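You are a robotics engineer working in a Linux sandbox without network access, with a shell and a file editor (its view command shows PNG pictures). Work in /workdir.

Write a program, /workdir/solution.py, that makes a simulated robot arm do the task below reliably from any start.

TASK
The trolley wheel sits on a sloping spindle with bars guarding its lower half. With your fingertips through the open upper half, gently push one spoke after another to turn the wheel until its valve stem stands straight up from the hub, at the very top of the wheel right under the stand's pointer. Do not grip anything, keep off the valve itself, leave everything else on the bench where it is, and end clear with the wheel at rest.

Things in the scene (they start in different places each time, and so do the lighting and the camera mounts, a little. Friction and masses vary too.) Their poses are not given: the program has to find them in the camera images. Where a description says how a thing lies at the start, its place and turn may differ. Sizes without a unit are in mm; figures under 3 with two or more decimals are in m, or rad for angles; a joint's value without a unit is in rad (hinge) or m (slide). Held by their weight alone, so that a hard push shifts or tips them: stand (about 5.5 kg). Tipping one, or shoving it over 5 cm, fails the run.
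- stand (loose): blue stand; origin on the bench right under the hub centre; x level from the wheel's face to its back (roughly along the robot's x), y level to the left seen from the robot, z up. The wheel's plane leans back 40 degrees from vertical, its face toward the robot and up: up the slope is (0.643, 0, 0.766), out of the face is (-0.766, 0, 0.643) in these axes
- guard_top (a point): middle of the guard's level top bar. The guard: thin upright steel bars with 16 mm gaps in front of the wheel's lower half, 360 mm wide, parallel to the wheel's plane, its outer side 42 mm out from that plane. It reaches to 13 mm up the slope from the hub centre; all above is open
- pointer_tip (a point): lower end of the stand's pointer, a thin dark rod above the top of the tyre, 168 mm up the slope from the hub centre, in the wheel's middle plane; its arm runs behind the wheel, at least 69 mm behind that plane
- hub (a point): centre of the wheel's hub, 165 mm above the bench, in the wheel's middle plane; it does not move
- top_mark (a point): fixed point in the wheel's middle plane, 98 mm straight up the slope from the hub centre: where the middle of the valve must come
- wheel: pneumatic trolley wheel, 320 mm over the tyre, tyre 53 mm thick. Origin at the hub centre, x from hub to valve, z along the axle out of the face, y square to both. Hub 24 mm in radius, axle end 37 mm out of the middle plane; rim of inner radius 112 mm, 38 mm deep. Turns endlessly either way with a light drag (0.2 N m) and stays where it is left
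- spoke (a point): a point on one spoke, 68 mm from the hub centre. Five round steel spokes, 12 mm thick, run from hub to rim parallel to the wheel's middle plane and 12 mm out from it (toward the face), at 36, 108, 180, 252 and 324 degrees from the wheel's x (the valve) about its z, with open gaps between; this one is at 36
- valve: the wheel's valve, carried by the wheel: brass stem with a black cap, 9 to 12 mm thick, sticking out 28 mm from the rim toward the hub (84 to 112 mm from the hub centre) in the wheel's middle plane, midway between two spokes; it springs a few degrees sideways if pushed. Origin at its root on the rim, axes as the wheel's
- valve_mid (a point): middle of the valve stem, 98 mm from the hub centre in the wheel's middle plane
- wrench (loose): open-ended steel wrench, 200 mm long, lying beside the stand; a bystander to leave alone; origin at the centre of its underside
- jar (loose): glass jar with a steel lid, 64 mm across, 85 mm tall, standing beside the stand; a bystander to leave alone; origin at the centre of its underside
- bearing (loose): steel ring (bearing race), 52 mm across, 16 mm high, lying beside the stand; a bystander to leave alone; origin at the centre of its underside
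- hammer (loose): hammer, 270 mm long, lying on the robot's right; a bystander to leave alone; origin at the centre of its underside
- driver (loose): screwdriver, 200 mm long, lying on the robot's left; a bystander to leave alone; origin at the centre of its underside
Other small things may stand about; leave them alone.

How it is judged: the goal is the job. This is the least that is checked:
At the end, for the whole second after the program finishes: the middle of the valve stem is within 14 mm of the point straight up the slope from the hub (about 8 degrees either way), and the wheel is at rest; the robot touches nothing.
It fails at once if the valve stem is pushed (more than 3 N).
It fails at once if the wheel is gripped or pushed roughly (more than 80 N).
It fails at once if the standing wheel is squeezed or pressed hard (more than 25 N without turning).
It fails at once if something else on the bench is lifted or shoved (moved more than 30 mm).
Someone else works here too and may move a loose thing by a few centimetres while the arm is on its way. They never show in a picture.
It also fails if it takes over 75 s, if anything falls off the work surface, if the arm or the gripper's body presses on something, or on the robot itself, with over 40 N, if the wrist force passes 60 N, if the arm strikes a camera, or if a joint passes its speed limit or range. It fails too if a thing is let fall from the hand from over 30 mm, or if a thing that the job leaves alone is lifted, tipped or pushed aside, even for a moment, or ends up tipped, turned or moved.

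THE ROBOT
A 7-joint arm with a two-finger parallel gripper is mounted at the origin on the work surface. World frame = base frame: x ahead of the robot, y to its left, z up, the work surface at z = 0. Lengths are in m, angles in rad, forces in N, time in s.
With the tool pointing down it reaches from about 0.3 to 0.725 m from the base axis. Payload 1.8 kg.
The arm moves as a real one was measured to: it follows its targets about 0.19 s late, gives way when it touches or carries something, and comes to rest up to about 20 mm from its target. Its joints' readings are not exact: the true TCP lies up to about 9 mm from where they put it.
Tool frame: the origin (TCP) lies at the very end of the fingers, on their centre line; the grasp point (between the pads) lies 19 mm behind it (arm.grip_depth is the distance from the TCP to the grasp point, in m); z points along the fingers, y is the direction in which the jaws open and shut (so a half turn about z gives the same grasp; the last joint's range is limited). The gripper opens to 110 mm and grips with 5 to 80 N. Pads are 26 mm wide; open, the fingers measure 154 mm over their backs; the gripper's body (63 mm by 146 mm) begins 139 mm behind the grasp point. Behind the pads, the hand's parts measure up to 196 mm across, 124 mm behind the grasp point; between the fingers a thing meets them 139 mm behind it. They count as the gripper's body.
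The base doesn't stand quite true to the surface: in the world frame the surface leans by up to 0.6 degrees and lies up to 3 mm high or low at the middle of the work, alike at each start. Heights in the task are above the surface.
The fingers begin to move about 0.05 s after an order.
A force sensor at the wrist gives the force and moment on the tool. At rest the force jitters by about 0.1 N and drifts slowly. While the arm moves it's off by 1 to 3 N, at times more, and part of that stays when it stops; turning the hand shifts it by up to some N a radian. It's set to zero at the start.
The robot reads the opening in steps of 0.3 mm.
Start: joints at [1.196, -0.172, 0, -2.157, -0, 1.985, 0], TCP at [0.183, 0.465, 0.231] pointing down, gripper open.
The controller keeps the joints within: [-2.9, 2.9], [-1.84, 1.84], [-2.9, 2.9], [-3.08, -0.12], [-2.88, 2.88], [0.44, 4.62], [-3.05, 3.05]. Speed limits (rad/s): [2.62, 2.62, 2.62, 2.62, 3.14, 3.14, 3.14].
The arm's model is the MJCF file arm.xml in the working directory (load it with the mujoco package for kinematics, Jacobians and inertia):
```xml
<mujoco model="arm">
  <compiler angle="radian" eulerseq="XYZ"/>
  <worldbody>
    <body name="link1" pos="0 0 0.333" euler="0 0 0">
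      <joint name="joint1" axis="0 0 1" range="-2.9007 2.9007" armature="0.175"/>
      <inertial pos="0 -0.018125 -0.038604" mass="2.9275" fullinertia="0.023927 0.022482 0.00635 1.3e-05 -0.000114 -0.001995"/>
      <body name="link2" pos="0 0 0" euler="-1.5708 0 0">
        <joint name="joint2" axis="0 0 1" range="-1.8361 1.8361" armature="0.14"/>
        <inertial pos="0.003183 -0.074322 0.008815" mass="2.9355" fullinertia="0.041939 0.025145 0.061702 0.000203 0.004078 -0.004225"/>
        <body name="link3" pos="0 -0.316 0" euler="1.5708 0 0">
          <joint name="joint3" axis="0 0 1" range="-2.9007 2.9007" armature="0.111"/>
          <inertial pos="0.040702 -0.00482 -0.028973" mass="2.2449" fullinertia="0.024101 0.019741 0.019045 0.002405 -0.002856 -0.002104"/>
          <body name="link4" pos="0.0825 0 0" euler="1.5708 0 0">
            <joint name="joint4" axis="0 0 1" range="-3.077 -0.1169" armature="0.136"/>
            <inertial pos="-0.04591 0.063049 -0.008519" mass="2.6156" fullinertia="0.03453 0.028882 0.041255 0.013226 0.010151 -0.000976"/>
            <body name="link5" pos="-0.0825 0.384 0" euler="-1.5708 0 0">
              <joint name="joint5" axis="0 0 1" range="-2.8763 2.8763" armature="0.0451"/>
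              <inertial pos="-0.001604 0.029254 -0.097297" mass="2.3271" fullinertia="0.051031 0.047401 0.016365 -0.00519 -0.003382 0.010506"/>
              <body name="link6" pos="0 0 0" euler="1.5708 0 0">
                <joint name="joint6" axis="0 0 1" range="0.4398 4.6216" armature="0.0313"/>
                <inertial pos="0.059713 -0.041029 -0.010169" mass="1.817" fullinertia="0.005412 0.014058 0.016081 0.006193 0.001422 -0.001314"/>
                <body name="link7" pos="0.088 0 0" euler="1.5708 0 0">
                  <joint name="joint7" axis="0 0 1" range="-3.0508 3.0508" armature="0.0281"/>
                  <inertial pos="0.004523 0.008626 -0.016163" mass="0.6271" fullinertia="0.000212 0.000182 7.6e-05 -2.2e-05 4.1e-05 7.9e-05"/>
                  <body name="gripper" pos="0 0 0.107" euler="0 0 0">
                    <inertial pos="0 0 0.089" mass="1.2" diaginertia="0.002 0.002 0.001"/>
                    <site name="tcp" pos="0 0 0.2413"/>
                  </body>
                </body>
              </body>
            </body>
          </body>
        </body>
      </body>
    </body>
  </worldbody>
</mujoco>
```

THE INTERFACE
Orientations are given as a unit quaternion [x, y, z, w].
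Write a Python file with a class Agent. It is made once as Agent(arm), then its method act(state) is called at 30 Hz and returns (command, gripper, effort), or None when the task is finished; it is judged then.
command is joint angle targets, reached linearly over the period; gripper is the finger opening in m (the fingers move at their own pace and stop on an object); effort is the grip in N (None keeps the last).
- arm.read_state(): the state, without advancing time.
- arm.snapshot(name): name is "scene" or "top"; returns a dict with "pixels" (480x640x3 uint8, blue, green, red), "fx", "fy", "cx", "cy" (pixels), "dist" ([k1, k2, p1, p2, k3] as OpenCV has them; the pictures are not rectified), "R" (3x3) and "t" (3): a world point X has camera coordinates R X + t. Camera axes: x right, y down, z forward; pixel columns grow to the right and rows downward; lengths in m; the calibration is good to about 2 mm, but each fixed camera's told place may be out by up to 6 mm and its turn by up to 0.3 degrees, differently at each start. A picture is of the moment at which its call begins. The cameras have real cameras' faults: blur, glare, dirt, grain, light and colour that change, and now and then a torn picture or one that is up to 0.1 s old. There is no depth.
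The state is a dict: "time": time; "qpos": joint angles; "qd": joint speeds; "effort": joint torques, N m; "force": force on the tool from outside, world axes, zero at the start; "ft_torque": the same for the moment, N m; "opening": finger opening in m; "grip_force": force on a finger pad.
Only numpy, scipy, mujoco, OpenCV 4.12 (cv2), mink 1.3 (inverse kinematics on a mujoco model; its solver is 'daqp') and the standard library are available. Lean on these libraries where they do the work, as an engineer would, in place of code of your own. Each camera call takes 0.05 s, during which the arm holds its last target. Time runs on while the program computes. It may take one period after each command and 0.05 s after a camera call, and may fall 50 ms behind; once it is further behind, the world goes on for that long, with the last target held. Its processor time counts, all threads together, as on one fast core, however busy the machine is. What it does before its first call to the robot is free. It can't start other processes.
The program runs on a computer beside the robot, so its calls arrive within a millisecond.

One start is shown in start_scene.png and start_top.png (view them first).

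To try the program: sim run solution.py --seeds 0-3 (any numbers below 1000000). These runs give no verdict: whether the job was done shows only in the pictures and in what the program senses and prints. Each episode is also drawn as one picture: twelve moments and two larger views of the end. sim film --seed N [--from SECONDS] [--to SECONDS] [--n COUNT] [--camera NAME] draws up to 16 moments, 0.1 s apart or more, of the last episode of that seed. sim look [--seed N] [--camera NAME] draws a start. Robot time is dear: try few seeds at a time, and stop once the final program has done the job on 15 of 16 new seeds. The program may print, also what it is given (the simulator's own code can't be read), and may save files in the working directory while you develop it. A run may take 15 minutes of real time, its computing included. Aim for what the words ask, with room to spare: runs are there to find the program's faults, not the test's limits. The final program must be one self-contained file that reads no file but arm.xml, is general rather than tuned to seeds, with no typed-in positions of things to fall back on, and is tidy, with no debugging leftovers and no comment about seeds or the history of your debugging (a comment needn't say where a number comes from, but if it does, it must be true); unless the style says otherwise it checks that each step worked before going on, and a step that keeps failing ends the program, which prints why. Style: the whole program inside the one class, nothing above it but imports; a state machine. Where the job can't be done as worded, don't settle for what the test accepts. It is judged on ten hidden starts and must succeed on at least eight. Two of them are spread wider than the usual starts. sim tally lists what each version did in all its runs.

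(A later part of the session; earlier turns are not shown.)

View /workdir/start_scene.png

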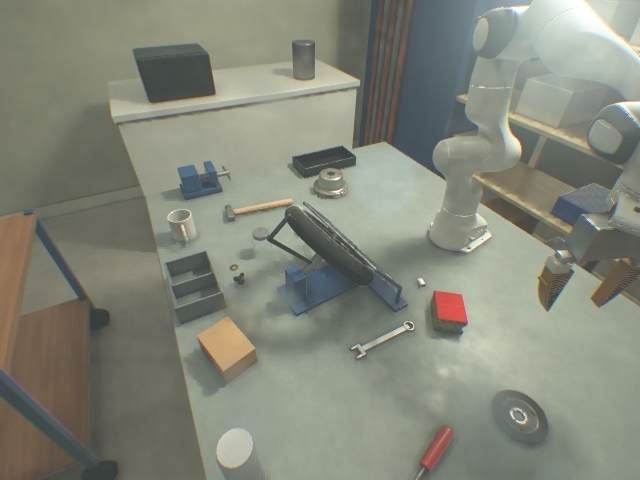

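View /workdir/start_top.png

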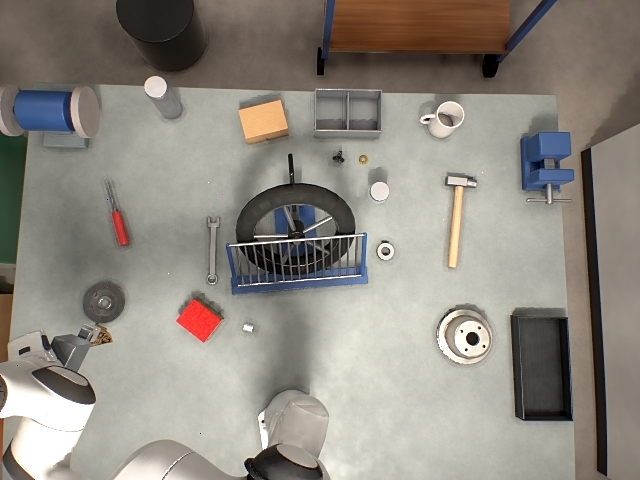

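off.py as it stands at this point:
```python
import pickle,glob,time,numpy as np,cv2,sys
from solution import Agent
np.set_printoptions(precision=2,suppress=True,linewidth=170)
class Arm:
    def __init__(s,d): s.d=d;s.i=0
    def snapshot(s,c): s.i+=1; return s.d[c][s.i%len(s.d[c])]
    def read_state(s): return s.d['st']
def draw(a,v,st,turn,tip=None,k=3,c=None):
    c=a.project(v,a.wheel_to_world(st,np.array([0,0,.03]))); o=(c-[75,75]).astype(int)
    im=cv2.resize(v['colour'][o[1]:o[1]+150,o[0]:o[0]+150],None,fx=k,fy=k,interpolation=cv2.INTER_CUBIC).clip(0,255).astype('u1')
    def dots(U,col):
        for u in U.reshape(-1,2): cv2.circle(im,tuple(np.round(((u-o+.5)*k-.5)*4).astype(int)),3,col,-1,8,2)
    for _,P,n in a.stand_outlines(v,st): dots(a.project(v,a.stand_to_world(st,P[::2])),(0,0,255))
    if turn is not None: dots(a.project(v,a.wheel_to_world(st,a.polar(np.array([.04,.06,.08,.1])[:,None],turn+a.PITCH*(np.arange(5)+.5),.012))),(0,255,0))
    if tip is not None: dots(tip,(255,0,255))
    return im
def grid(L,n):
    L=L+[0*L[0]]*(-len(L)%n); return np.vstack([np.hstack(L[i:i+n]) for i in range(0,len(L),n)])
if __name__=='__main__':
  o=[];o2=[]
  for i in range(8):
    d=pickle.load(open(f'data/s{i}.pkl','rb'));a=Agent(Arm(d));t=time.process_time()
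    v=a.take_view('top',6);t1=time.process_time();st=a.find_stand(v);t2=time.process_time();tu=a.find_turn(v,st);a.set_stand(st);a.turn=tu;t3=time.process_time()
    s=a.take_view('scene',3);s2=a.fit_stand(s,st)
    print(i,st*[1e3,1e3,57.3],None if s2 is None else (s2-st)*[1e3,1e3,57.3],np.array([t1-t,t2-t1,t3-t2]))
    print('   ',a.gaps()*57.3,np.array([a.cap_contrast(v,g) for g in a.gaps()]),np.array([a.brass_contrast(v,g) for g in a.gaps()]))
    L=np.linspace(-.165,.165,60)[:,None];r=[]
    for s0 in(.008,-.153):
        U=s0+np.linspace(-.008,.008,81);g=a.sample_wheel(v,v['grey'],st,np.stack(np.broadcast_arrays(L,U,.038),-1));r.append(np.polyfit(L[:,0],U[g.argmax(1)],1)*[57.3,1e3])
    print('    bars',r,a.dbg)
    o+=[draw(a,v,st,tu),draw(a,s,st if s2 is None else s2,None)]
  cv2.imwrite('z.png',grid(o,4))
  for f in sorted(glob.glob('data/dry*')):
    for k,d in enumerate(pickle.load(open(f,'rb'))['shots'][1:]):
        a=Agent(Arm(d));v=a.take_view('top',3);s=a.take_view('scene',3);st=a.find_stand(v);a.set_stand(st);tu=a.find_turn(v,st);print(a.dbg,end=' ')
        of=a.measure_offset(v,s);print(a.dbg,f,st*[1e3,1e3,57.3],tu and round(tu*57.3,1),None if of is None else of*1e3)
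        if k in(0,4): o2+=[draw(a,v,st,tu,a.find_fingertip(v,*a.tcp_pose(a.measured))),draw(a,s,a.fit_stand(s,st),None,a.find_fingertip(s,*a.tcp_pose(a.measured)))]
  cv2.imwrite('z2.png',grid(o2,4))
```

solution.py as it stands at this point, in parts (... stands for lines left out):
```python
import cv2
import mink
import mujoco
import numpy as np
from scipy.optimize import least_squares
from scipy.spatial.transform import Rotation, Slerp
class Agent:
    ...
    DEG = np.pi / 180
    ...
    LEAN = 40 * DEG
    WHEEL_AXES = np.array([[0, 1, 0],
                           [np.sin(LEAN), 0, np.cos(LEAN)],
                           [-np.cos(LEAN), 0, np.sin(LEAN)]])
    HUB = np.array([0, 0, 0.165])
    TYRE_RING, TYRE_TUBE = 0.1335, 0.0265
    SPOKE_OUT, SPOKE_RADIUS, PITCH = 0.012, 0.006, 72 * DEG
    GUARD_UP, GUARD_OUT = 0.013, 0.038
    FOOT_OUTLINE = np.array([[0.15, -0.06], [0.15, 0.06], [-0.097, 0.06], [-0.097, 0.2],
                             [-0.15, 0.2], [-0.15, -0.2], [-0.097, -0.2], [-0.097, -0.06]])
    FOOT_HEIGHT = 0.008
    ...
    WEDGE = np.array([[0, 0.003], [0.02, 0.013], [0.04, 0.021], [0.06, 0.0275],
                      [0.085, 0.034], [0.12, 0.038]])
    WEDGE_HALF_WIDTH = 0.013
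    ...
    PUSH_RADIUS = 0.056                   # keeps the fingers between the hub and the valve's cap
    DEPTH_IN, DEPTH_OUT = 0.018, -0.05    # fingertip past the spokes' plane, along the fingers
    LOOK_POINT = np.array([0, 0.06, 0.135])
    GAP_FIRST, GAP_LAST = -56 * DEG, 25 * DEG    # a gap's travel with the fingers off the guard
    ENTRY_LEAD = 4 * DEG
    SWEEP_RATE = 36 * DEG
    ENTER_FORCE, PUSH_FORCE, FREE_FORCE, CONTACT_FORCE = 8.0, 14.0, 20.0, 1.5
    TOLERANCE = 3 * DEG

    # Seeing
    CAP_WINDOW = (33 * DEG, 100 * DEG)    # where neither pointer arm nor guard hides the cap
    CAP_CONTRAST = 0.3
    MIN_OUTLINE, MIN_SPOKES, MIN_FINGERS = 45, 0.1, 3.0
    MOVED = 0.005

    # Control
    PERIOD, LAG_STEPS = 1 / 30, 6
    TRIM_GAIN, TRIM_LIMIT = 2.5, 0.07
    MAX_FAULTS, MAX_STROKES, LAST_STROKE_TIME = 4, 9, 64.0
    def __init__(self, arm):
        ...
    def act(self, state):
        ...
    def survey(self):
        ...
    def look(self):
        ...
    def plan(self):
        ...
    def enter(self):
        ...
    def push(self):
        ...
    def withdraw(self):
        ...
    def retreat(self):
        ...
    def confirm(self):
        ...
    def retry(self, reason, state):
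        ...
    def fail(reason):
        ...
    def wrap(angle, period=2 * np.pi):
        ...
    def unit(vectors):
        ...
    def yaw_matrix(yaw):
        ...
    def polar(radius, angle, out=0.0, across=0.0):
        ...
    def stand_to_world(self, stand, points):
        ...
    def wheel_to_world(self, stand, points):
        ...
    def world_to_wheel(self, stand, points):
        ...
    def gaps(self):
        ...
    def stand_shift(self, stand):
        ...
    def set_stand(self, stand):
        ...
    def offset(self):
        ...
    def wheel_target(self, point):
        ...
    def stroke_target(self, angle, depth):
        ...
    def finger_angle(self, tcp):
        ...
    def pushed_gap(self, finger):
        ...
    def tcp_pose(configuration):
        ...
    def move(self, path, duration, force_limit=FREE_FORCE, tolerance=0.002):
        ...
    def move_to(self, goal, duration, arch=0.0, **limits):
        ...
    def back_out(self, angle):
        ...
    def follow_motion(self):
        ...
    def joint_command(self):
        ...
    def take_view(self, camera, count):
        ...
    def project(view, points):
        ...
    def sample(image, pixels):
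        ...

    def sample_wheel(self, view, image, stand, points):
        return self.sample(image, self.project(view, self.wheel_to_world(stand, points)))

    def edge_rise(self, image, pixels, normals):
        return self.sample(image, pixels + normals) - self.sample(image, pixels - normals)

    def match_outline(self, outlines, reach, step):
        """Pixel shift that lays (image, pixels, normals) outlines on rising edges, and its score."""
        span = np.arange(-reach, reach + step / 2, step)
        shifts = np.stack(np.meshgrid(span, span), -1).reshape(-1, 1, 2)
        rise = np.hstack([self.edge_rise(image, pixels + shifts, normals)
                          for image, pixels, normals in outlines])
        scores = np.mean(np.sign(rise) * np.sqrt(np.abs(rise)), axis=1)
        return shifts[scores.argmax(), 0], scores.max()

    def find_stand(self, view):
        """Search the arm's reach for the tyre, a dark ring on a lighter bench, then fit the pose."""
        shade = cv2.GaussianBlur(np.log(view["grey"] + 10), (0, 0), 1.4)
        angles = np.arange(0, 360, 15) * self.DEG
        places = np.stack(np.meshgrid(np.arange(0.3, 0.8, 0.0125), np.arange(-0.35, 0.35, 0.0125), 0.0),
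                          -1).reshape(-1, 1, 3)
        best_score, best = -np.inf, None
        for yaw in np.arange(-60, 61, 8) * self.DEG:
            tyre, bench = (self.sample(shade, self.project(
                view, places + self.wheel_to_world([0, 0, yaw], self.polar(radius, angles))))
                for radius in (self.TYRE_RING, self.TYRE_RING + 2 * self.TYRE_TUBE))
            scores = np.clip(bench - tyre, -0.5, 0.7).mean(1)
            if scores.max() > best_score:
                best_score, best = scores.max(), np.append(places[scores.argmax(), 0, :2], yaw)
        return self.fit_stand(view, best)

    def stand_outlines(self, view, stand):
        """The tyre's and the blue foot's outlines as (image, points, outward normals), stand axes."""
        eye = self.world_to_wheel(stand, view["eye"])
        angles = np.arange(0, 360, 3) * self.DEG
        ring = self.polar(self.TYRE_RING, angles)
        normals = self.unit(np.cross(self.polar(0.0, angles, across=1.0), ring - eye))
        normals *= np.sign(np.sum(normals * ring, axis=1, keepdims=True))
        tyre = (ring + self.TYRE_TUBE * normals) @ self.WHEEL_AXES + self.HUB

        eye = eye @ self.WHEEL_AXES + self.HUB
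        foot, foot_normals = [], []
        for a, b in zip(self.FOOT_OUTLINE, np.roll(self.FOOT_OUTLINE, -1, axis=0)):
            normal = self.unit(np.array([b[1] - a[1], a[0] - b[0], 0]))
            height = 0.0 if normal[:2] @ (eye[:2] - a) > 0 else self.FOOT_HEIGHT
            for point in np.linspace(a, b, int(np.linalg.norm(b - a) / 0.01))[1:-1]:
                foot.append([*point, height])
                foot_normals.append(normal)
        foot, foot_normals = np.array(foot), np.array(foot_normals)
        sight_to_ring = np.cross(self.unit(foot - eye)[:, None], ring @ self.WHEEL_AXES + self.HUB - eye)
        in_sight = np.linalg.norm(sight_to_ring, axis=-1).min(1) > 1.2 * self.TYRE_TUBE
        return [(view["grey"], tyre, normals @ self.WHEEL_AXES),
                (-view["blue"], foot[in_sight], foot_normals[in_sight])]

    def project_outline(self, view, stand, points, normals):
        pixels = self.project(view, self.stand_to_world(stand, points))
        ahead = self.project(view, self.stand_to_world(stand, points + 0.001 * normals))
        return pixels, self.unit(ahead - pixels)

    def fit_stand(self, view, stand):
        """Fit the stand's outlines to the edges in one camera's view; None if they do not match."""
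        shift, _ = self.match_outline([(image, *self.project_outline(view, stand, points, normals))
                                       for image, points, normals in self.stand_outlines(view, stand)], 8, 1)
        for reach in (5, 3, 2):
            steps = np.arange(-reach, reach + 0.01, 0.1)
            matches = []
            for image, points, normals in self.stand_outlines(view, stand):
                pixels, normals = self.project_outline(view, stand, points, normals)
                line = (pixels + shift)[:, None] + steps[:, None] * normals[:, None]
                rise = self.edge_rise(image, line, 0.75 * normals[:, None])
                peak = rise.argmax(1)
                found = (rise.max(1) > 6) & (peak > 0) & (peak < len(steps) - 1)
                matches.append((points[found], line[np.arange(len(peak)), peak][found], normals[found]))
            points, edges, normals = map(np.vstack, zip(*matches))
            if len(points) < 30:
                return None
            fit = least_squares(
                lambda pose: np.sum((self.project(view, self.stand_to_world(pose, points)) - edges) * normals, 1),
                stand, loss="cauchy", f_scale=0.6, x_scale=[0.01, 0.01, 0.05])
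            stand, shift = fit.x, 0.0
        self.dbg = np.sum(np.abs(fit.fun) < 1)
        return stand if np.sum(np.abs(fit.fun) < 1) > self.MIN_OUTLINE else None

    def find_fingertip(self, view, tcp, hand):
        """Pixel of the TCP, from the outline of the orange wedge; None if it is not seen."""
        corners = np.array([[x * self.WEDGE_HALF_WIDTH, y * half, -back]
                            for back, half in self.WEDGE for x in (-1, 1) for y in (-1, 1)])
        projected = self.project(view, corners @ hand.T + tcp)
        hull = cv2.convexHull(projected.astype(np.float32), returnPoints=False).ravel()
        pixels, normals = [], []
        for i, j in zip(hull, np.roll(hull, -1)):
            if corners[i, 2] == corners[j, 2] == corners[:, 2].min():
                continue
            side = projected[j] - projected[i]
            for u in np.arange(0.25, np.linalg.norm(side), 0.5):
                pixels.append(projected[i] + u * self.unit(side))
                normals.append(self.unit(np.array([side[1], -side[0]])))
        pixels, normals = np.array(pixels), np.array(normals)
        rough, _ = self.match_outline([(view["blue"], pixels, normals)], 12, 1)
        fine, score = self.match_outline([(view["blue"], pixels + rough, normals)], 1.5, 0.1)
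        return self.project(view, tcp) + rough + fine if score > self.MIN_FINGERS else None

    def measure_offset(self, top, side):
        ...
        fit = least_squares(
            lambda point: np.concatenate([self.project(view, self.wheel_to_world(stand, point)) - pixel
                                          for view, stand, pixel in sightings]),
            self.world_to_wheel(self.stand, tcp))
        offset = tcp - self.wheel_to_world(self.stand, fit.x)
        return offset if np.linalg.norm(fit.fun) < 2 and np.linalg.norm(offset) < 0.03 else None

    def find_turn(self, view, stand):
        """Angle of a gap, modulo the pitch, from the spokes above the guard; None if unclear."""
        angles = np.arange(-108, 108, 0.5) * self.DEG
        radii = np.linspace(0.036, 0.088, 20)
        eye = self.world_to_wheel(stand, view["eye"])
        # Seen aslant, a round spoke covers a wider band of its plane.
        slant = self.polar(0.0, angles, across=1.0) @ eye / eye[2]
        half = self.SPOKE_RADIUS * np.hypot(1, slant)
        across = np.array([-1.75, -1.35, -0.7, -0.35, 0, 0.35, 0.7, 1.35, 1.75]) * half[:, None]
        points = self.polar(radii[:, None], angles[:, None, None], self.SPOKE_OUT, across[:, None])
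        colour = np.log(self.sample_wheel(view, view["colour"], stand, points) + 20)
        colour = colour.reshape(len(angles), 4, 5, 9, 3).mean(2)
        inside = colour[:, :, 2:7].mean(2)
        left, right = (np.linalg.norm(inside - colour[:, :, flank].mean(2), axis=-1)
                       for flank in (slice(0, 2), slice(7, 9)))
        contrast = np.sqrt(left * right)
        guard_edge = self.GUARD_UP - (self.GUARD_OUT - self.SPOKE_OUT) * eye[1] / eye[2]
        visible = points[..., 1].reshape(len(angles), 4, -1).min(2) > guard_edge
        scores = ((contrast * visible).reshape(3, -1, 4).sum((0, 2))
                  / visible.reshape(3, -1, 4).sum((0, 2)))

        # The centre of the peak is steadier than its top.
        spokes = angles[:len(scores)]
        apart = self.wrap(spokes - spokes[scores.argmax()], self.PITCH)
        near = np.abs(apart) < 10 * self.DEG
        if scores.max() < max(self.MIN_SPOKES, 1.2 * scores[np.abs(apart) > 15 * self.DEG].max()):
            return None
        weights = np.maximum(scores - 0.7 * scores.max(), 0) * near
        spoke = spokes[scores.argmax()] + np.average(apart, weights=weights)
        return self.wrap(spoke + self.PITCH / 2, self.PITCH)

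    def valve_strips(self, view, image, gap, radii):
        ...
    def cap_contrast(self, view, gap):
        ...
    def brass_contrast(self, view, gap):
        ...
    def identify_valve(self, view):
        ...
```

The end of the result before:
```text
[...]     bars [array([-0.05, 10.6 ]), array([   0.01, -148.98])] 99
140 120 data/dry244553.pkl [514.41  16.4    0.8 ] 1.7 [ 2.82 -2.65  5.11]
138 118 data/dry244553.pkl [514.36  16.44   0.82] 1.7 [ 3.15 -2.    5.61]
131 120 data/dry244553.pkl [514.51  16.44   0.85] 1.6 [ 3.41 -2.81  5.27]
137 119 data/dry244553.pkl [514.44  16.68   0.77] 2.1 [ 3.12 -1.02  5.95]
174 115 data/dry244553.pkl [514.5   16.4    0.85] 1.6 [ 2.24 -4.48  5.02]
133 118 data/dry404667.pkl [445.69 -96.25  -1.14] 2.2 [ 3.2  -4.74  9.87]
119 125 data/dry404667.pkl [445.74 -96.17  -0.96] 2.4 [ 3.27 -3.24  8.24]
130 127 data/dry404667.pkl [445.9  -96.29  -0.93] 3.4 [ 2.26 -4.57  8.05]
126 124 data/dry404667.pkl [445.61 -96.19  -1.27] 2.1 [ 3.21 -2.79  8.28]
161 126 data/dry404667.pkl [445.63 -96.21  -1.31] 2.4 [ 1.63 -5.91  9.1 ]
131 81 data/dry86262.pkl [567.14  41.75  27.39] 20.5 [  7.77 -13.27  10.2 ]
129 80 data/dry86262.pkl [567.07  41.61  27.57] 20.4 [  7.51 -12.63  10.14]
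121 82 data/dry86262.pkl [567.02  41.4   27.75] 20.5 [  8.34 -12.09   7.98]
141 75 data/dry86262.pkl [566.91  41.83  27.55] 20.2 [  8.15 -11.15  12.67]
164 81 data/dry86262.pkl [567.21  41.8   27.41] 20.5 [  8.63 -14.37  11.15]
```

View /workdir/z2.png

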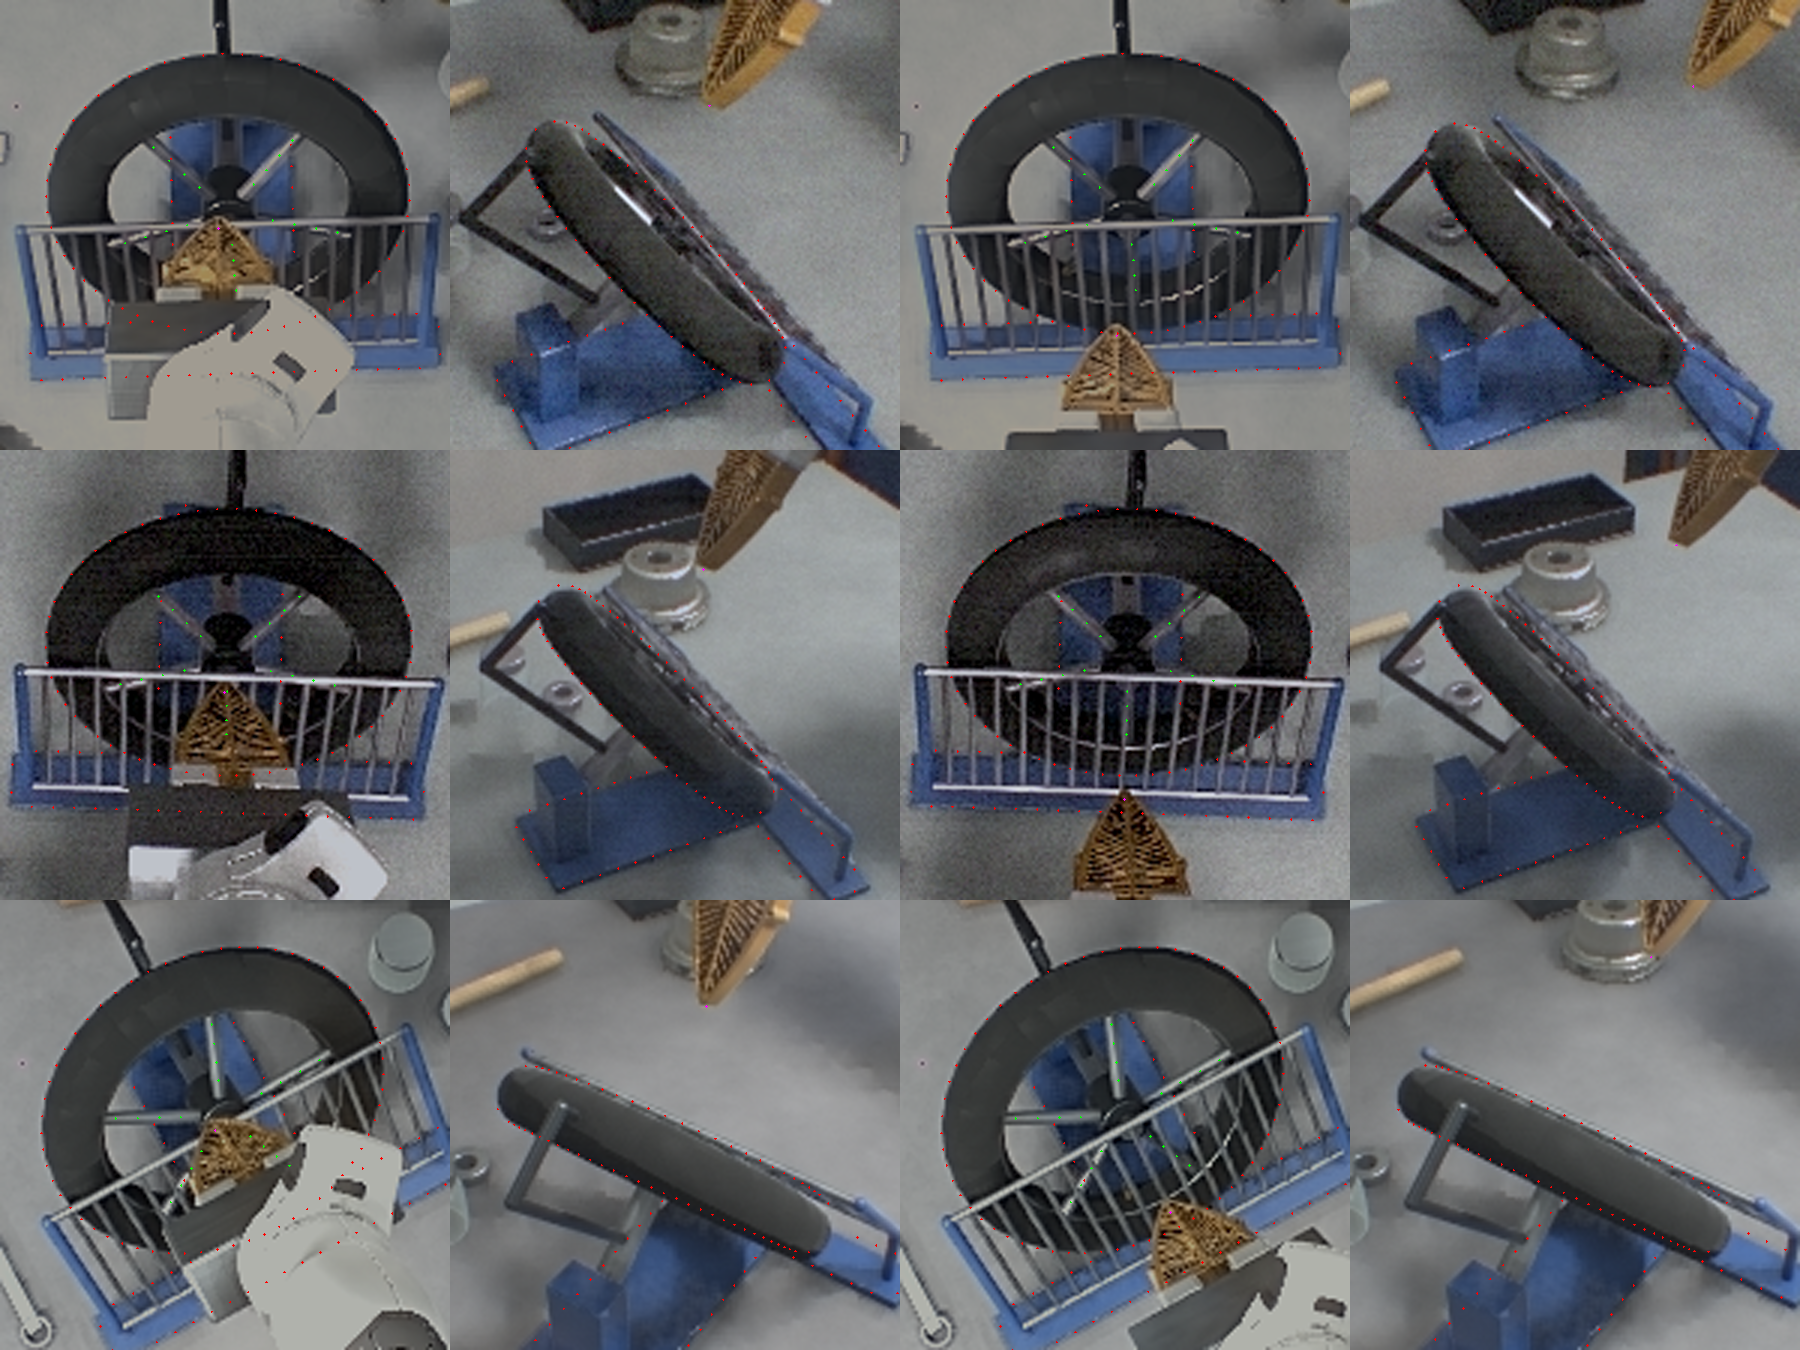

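```bash
cd /workdir; python - <<'E'
s=open('solution.py').read()
a=s.index('    def match_outline');b=s.index('    def find_stand')
s=s[:a]+'''    def match_outline(self, outlines, reach):
        """Pixel shift that lays (image, pixels, normals) outlines on rising edges, and its score."""
        best = np.zeros(2)
        for span in (np.arange(-reach, reach + 1), np.linspace(-1.2, 1.2, 17)):
            shifts = best + np.stack(np.meshgrid(span, span), -1).reshape(-1, 1, 2)
            rise = np.hstack([self.edge_rise(image, pixels + shifts, normals)
                              for image, pixels, normals in outlines])
            scores = np.mean(np.sign(rise) * np.sqrt(np.abs(rise)), axis=1)
            best = shifts[scores.argmax(), 0]
        return best, scores.max()

'''+s[b:]
a=s.index('        angles = np.arange(0, 360, 3)');b=s.index('        eye = eye @')
s=s[:a]+'''        angles = np.arange(0, 360, 0.5) * self.DEG
        ring = self.polar(self.TYRE_RING, angles)
        normals = self.unit(np.cross(self.polar(0.0, angles, across=1.0), ring - eye))
        normals *= np.sign(np.sum(normals * ring, axis=1, keepdims=True))
        tyre = (ring + self.TYRE_TUBE * normals) @ self.WHEEL_AXES + self.HUB
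        length = np.cumsum(np.linalg.norm(np.diff(self.project(view, self.stand_to_world(stand, tyre)),
                                                  axis=0), axis=1))
        evenly = np.searchsorted(length, np.linspace(0, length[-1], 120, endpoint=False))

'''+s[b:]
s=s.replace('ring @ self.WHEEL_AXES + self.HUB - eye)','ring[::6] @ self.WHEEL_AXES + self.HUB - eye)').replace('tyre, normals @ self.WHEEL_AXES),','tyre[evenly], normals[evenly] @ self.WHEEL_AXES),')
s=s.replace('''    def fit_stand(self, view, stand):''','''    def match_stand(self, view, stand):
        return self.match_outline([(image, *self.project_outline(view, stand, points, normals))
                                   for image, points, normals in self.stand_outlines(view, stand)], 10)

    def fit_stand(self, view, stand):''')
a=s.index('        shift, _ = self.match_outline([(image');b=s.index('        for reach in (5')
s=s[:a]+'        shift, _ = self.match_stand(view, stand)\n'+s[b:]
a=s.index('        rough, _ =');b=s.index('    def find_turn')
s=s[:a]+'''        shift, score = self.match_outline([(view["blue"], pixels, normals)], 12)
        self.dbg2 = score
        return self.project(view, tcp) + shift if score > self.MIN_FINGERS else None

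    def measure_offset(self, top, side):
        """Triangulate the fingertip against the stand as each camera sees it.

        The cameras' mounting errors cancel, leaving what must be added to a point on the wheel
        for the joints to put the fingertip there.
        """
        self.measured.update(self.arm.read_state()["qpos"])
        tcp, hand = self.tcp_pose(self.measured)
        top_tip, side_tip = (self.find_fingertip(view, tcp, hand) for view in (top, side))
        side_shift, score = self.match_stand(side, self.stand)
        self.dbg = score
        if top_tip is None or side_tip is None or score < self.MIN_SIDE:
            return None
        fit = least_squares(lambda point: np.concatenate([self.project(top, point) - top_tip,
                                                          self.project(side, point) + side_shift - side_tip]), tcp)
        offset = tcp - fit.x
        self.dbg3 = np.linalg.norm(fit.fun)
        return offset if np.linalg.norm(fit.fun) < 2 and np.linalg.norm(offset) < 0.03 else None

'''+s[b:]
s=s.replace('MIN_OUTLINE, MIN_SPOKES, MIN_FINGERS = 45, 0.1, 3.0','MIN_OUTLINE, MIN_SIDE, MIN_SPOKES, MIN_FINGERS = 45, 2.0, 0.1, 3.0')
open('solution.py','w').write(s)
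s=open('off.py').read()
s=s.replace("s2=a.fit_stand(s,st)","s2=None;sh,sc=a.match_stand(s,st);print(sh,sc);s['cx']+=sh[0];s['cy']+=sh[1]").replace("print(a.dbg,f,st","print(np.array([a.dbg,a.dbg2,a.dbg3]),f,st").replace("a.fit_stand(s,st),None","st,None").replace("o+=[draw(a,v,st,tu),","o+=[")
open('off.py','w').write(s)
E
python off.py | grep -v bars
```

View /workdir/z.png

```text
[ 3.15 -1.7 ] 4.403746
0 [594.36 -83.43 -28.01] None [0.03 0.25 0.02]
    [ -11.22   60.78  132.79 -155.23  -83.23] [-0.1  -0.12  0.01  0.56  0.04] [-0.63  0.02  1.03  3.41  0.29]
[-5.3  -0.15] 4.1591783
1 [567.27  41.83  27.38] None [0.03 0.25 0.02]
    [  20.55   92.55  164.56 -123.46  -51.46] [ 0.12  0.12 -0.05 -0.   -0.04] [ 0.29  0.44 14.74  0.86  0.3 ]
[4.15 2.  ] 3.465497
2 [579.53 -80.25 -18.79] None [0.04 0.25 0.02]
    [ -28.29   43.72  115.72 -172.3  -100.29] [-0.38 -0.07 -0.14  0.48  0.04] [ 0.03  3.77  2.04 16.42  4.24]
[0.7  0.85] 4.9693055
3 [553.7   18.58   8.2 ] None [0.01 0.25 0.02]
    [   3.96   75.97  147.98 -140.05  -68.04] [ 0.32  0.01  0.58  0.27 -0.17] [ 2.61  0.47  9.65 -0.03  0.66]
[-0.15 -2.15] 4.725539
4 [585.15 -30.8  -35.54] None [0.03 0.29 0.02]
    [ -28.31   43.69  115.7  -172.32 -100.32] [-0.01 -0.01  0.18  0.6   0.05] [-0.34 -0.18  0.9   6.9   3.82]
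[-2.85 -1.  ] 4.340303
5 [514.46  16.57   0.83] None [0.05 0.26 0.02]
    [   2.46   74.47  146.47 -141.55  -69.54] [ 0.46 -0.   -0.15 -0.01 -0.04] [3.22 1.66 5.03 1.2  0.38]
[-1.45  1.15] 4.363514
6 [445.42 -96.26  -1.19] None [0.05 0.28 0.02]
    [   2.3    74.3   146.31 -141.71  -69.71] [ 0.71  0.03 -0.27 -0.04 -0.1 ] [ 2.68  0.98  1.32  6.09 -0.93]
[ 4.3 -1. ] 3.562609
7 [558.93 160.28   3.49] None [0.07 0.25 0.02]
    [  19.83   91.84  163.84 -124.18  -52.18] [0.06 0.   0.86 0.02 0.04] [3.1  3.84 3.47 1.19 4.23]
63 [2.69 5.37 3.73] data/dry244553.pkl [513.87  23.77  10.87] -12.1 None
142 [4.02 5.3  0.79] data/dry244553.pkl [514.41  16.59   0.84] 1.5 [ 3.37 -2.2   4.14]
134 [4.13 5.25 0.65] data/dry244553.pkl [514.44  16.55   0.84] 1.5 [ 4.08 -3.05  3.19]
67 [2.88 5.26 0.95] data/dry244553.pkl [514.71  13.78  -2.2 ] 6.4 [ 2.38  0.82 -4.76]
175 [4.01 5.45 0.46] data/dry244553.pkl [514.55  16.58   0.85] 1.4 [ 2.01 -4.08  2.72]
133 [4.35 4.08 0.12] data/dry404667.pkl [445.79 -96.17  -1.2 ] 2.2 [ 1.78 -3.86  6.73]
120 [4.39 3.97 0.38] data/dry404667.pkl [445.85 -96.1   -0.95] 2.4 [ 2.36 -2.79  5.27]
127 [4.48 3.92 0.91] data/dry404667.pkl [445.96 -96.09  -0.91] 3.4 [ 2.14 -4.63  6.88]
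130 [4.31 4.34 0.34] data/dry404667.pkl [445.53 -96.19  -1.2 ] 2.1 [ 2.4  -2.27  4.24]
166 [4.38 4.02 0.19] data/dry404667.pkl [445.66 -96.25  -1.29] 2.5 [ 0.3  -5.12  5.82]
132 [4.34 4.9  0.25] data/dry86262.pkl [567.09  41.62  27.38] 20.5 [  7.99 -12.32   4.28]
134 [4.28 4.91 0.26] data/dry86262.pkl [567.02  41.7   27.65] 20.3 [  8.36 -12.46   3.62]
124 [4.19 4.9  0.27] data/dry86262.pkl [566.94  41.44  27.83] 20.4 [  9.36 -12.54   2.91]
140 [4.3  4.62 0.02] data/dry86262.pkl [566.93  41.72  27.54] 20.3 [  9.14 -10.33   4.43]
168 [4.41 4.9  0.1 ] data/dry86262.pkl [567.24  41.7   27.34] 20.6 [  7.57 -13.06   4.33]
```

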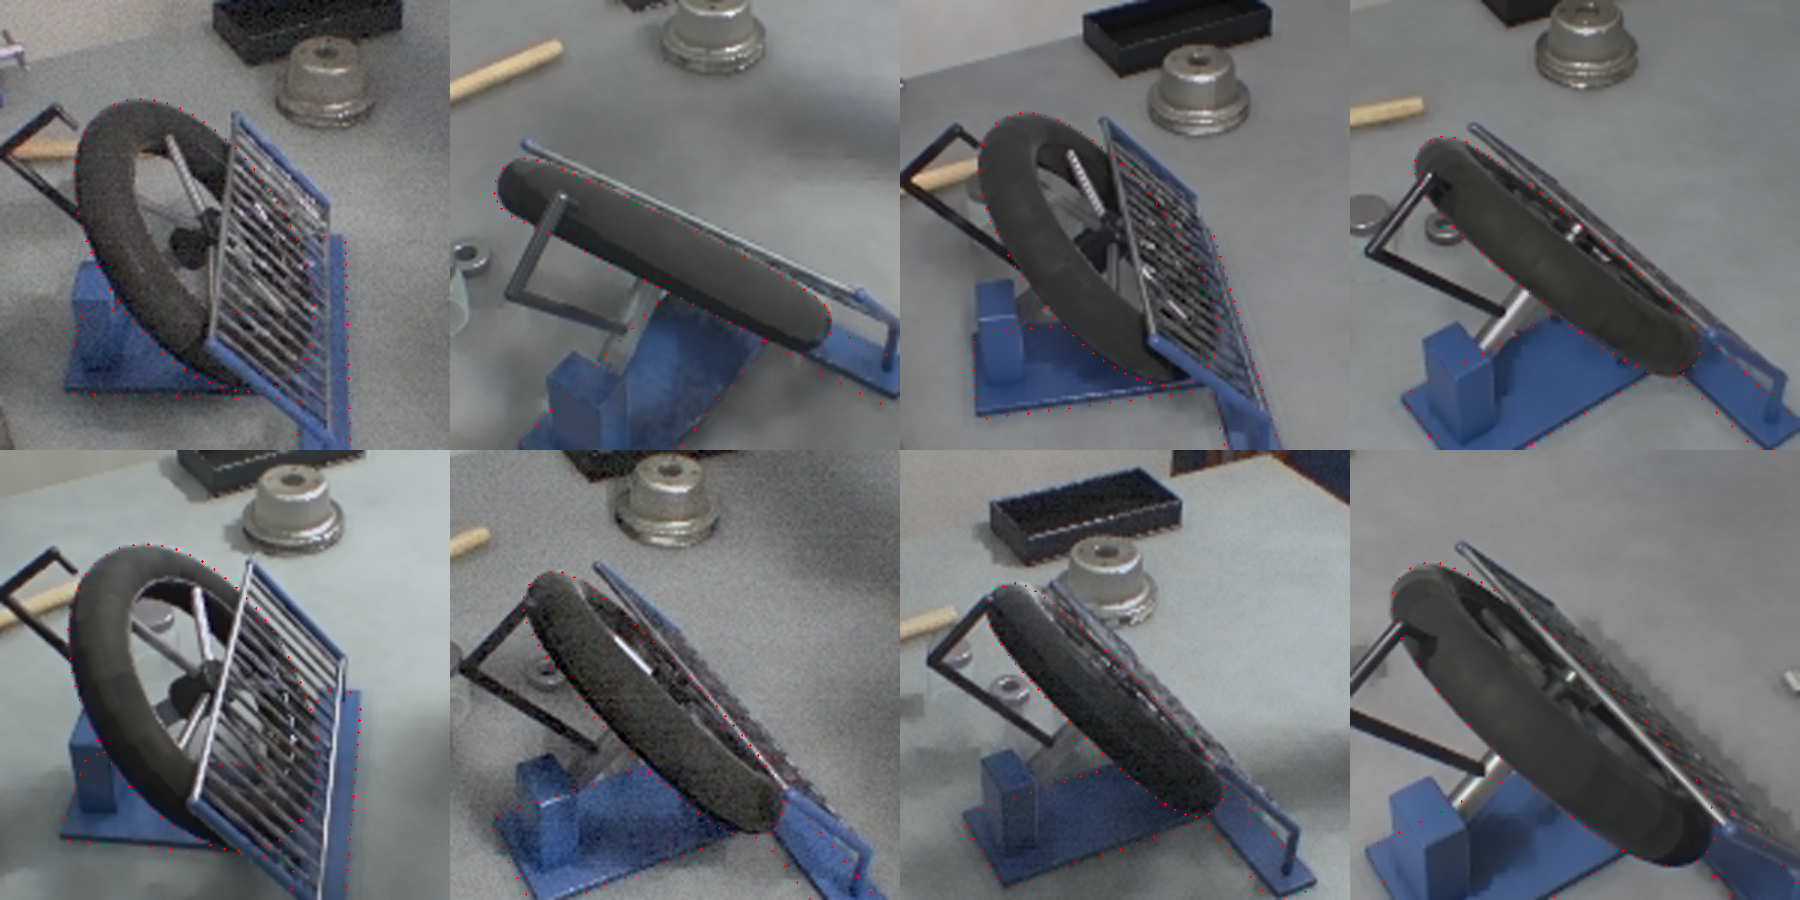

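```bash
cd /workdir; python - <<'E'
s=open('solution.py').read()
s=s.replace('''        shift, _ = self.match_stand(view, stand)
        for reach in (5, 3, 2):''','''        guesses = [stand + [0, 0, turn * self.DEG] for turn in turns]
        (shift, _), stand = max(((self.match_stand(view, guess), guess) for guess in guesses),
                                key=lambda trial: trial[0][1])
        for reach in (5, 3, 2):''').replace('def fit_stand(self, view, stand):','def fit_stand(self, view, stand, turns=(0,)):').replace('self.fit_stand(view, best)','self.fit_stand(view, best, turns=range(-20, 21, 4))').replace('= 45, 2.0, 0.1','= 85, 2.5, 0.1')
open('solution.py','w').write(s)
E
python off.py | grep -E 'dry|None'
cat > ik.py <<'E'
from solution import *
np.set_printoptions(precision=2,suppress=True,linewidth=170)
q0=np.array([1.196,-.172,0,-2.157,0,1.985,0])
for x,y,yaw in [(.4,0,0),(.4,.15,-45),(.4,-.15,45),(.42,-.1,-45),(.45,0,45),(.5,0,0),(.5,.2,-45),(.5,-.2,45),(.66,0,0),(.66,.2,-45),(.66,-.2,-45),(.55,.25,45)]:
    a=Agent(None);a.reference.update(q0);a.history=[q0]*6;a.set_stand(np.array([x,y,np.radians(yaw)]));Q=[];E=[];D=[]
    def run():
        while a.motion:
            a.sensed=dict(qpos=a.history[0],force=np.zeros(3));m=a.motion;a.follow_motion();a.joint_command();Q.append(a.reference.q.copy())
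        E.append(np.linalg.norm(a.tcp_pose(a.reference)[0]-m['path'](1))*1e3)
    a.move_to(a.wheel_target(a.LOOK_POINT),3,arch=.1);run();ql=Q[-1]
    a.move_to(a.stroke_target(-.9,-.05),1);run();a.move_to(a.stroke_target(-.9,.018),1.3);run();a.move(lambda u:a.stroke_target(-.9+1.7*u,.018),3);run();a.back_out(.8);run();a.retreat();run()
    Q=np.array(Q);print(x,y,yaw,ql,'min',Q.min(0)[[1,3]],'max6',Q[:,5].max().round(2),'v',abs(np.diff(Q,axis=0)).max().round(3)*30,max(E).round(1))
E
python ik.py
```

```text
0 [594.37 -83.4  -28.02] None [0.03 0.32 0.02]
1 [567.27  41.83  27.38] None [0.04 0.33 0.02]
2 [579.55 -80.28 -18.75] None [0.03 0.34 0.02]
3 [553.63  18.58   8.16] None [0.01 0.33 0.02]
4 [585.15 -30.8  -35.54] None [0.06 0.33 0.02]
5 [514.48  16.51   0.81] None [0.03 0.32 0.02]
6 [445.48 -96.26  -1.21] None [0.01 0.33 0.02]
7 [559.02 160.39   3.5 ] None [0.01 0.35 0.02]
141 [4.17 5.37 0.6 ] data/dry244553.pkl [514.4   16.44   0.79] 1.7 [ 3.04 -2.67  4.11]
140 [4.03 5.3  0.77] data/dry244553.pkl [514.37  16.56   0.85] 1.5 [ 3.39 -2.17  3.7 ]
132 [4.13 5.25 0.52] data/dry244553.pkl [514.42  16.44   0.84] 1.6 [ 3.94 -2.94  2.78]
138 [3.86 5.26 0.63] data/dry244553.pkl [514.44  16.57   0.7 ] 2.2 [ 3.74 -1.17  2.84]
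172 [4.01 5.45 0.44] data/dry244553.pkl [514.55  16.61   0.86] 1.4 [ 2.   -4.05  2.28]
132 [4.39 4.08 0.01] data/dry404667.pkl [445.72 -96.16  -0.99] 2.0 [ 1.92 -3.96  6.69]
117 [4.41 3.97 0.26] data/dry404667.pkl [445.78 -95.97  -0.88] 2.2 [ 2.21 -2.69  5.31]
130 [4.48 3.92 0.91] data/dry404667.pkl [445.96 -96.17  -0.94] 3.4 [ 2.14 -4.63  6.88]
133 [4.3  4.34 0.34] data/dry404667.pkl [445.45 -96.11  -1.24] 2.0 [ 2.4  -2.27  4.24]
160 [4.37 4.02 0.19] data/dry404667.pkl [445.65 -96.23  -1.29] 2.5 [ 0.3  -5.12  5.82]
132 [4.34 4.9  0.25] data/dry86262.pkl [567.09  41.62  27.38] 20.5 [  7.99 -12.32   4.28]
134 [4.3  4.91 0.26] data/dry86262.pkl [567.    41.58  27.63] 20.4 [  8.36 -12.46   3.62]
128 [4.2  4.9  0.04] data/dry86262.pkl [566.93  41.48  27.76] 20.4 [  9.07 -12.32   2.56]
140 [4.3  4.62 0.02] data/dry86262.pkl [566.93  41.72  27.54] 20.3 [  9.14 -10.33   4.43]
168 [4.41 4.9  0.1 ] data/dry86262.pkl [567.24  41.7   27.34] 20.6 [  7.57 -13.06   4.33]
0.4 0 0 [ 0.03 -1.25 -0.02 -2.85 -0.03  2.02  0.02] min [-1.25 -2.95] max6 2.59 v 0.6599999999999999 0.0
0.4 0.15 -45 [ 0.63 -0.54  0.2  -2.39 -0.37  1.84  1.69] min [-0.68 -2.75] max6 2.24 v 0.7799999999999999 0.1
0.4 -0.15 45 [-0.49 -0.56 -0.31 -2.4   0.31  1.86 -1.63] min [-1.13 -2.73] max6 2.24 v 0.99 0.1
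0.42 -0.1 -45 [-0.1  -0.97  0.19 -2.73 -0.2   2.08  0.89] min [-1.   -2.92] max6 2.59 v 0.72 0.1
0.45 0 45 [-0.07 -0.77 -0.31 -2.59  0.25  2.06 -1.2 ] min [-0.99 -2.82] max6 2.51 v 0.72 0.1
0.5 0 0 [ 0.01 -0.98 -0.01 -2.84 -0.01  2.42  0.01] min [-1.02 -2.85] max6 2.93 v 0.69 0.0
0.5 0.2 -45 [ 0.71 -0.19  0.11 -2.12 -0.56  1.85  1.79] min [-0.37 -2.43] max6 2.22 v 0.87 0.1
0.5 -0.2 45 [-0.61 -0.2  -0.21 -2.12  0.54  1.86 -1.77] min [-0.99 -2.48] max6 2.22 v 1.05 0.1
0.66 0 0 [ 0.01 -0.38 -0.01 -2.45 -0.01  2.63  0.  ] min [-0.64 -2.45] max6 2.91 v 0.6599999999999999 0.0
0.66 0.2 -45 [ 0.72  0.17 -0.09 -1.7  -0.57  1.91  1.6 ] min [-0.28 -2.16] max6 2.25 v 0.8099999999999999 0.1
0.66 -0.2 -45 [-0.26 -0.19  0.14 -2.2  -0.47  2.42  0.96] min [-0.66 -2.35] max6 2.72 v 0.87 0.2
0.55 0.25 45 [ 0.52 -0.52 -0.23 -2.52  0.24  2.5  -0.66] min [-0.6  -2.53] max6 2.85 v 0.48 0.2
```

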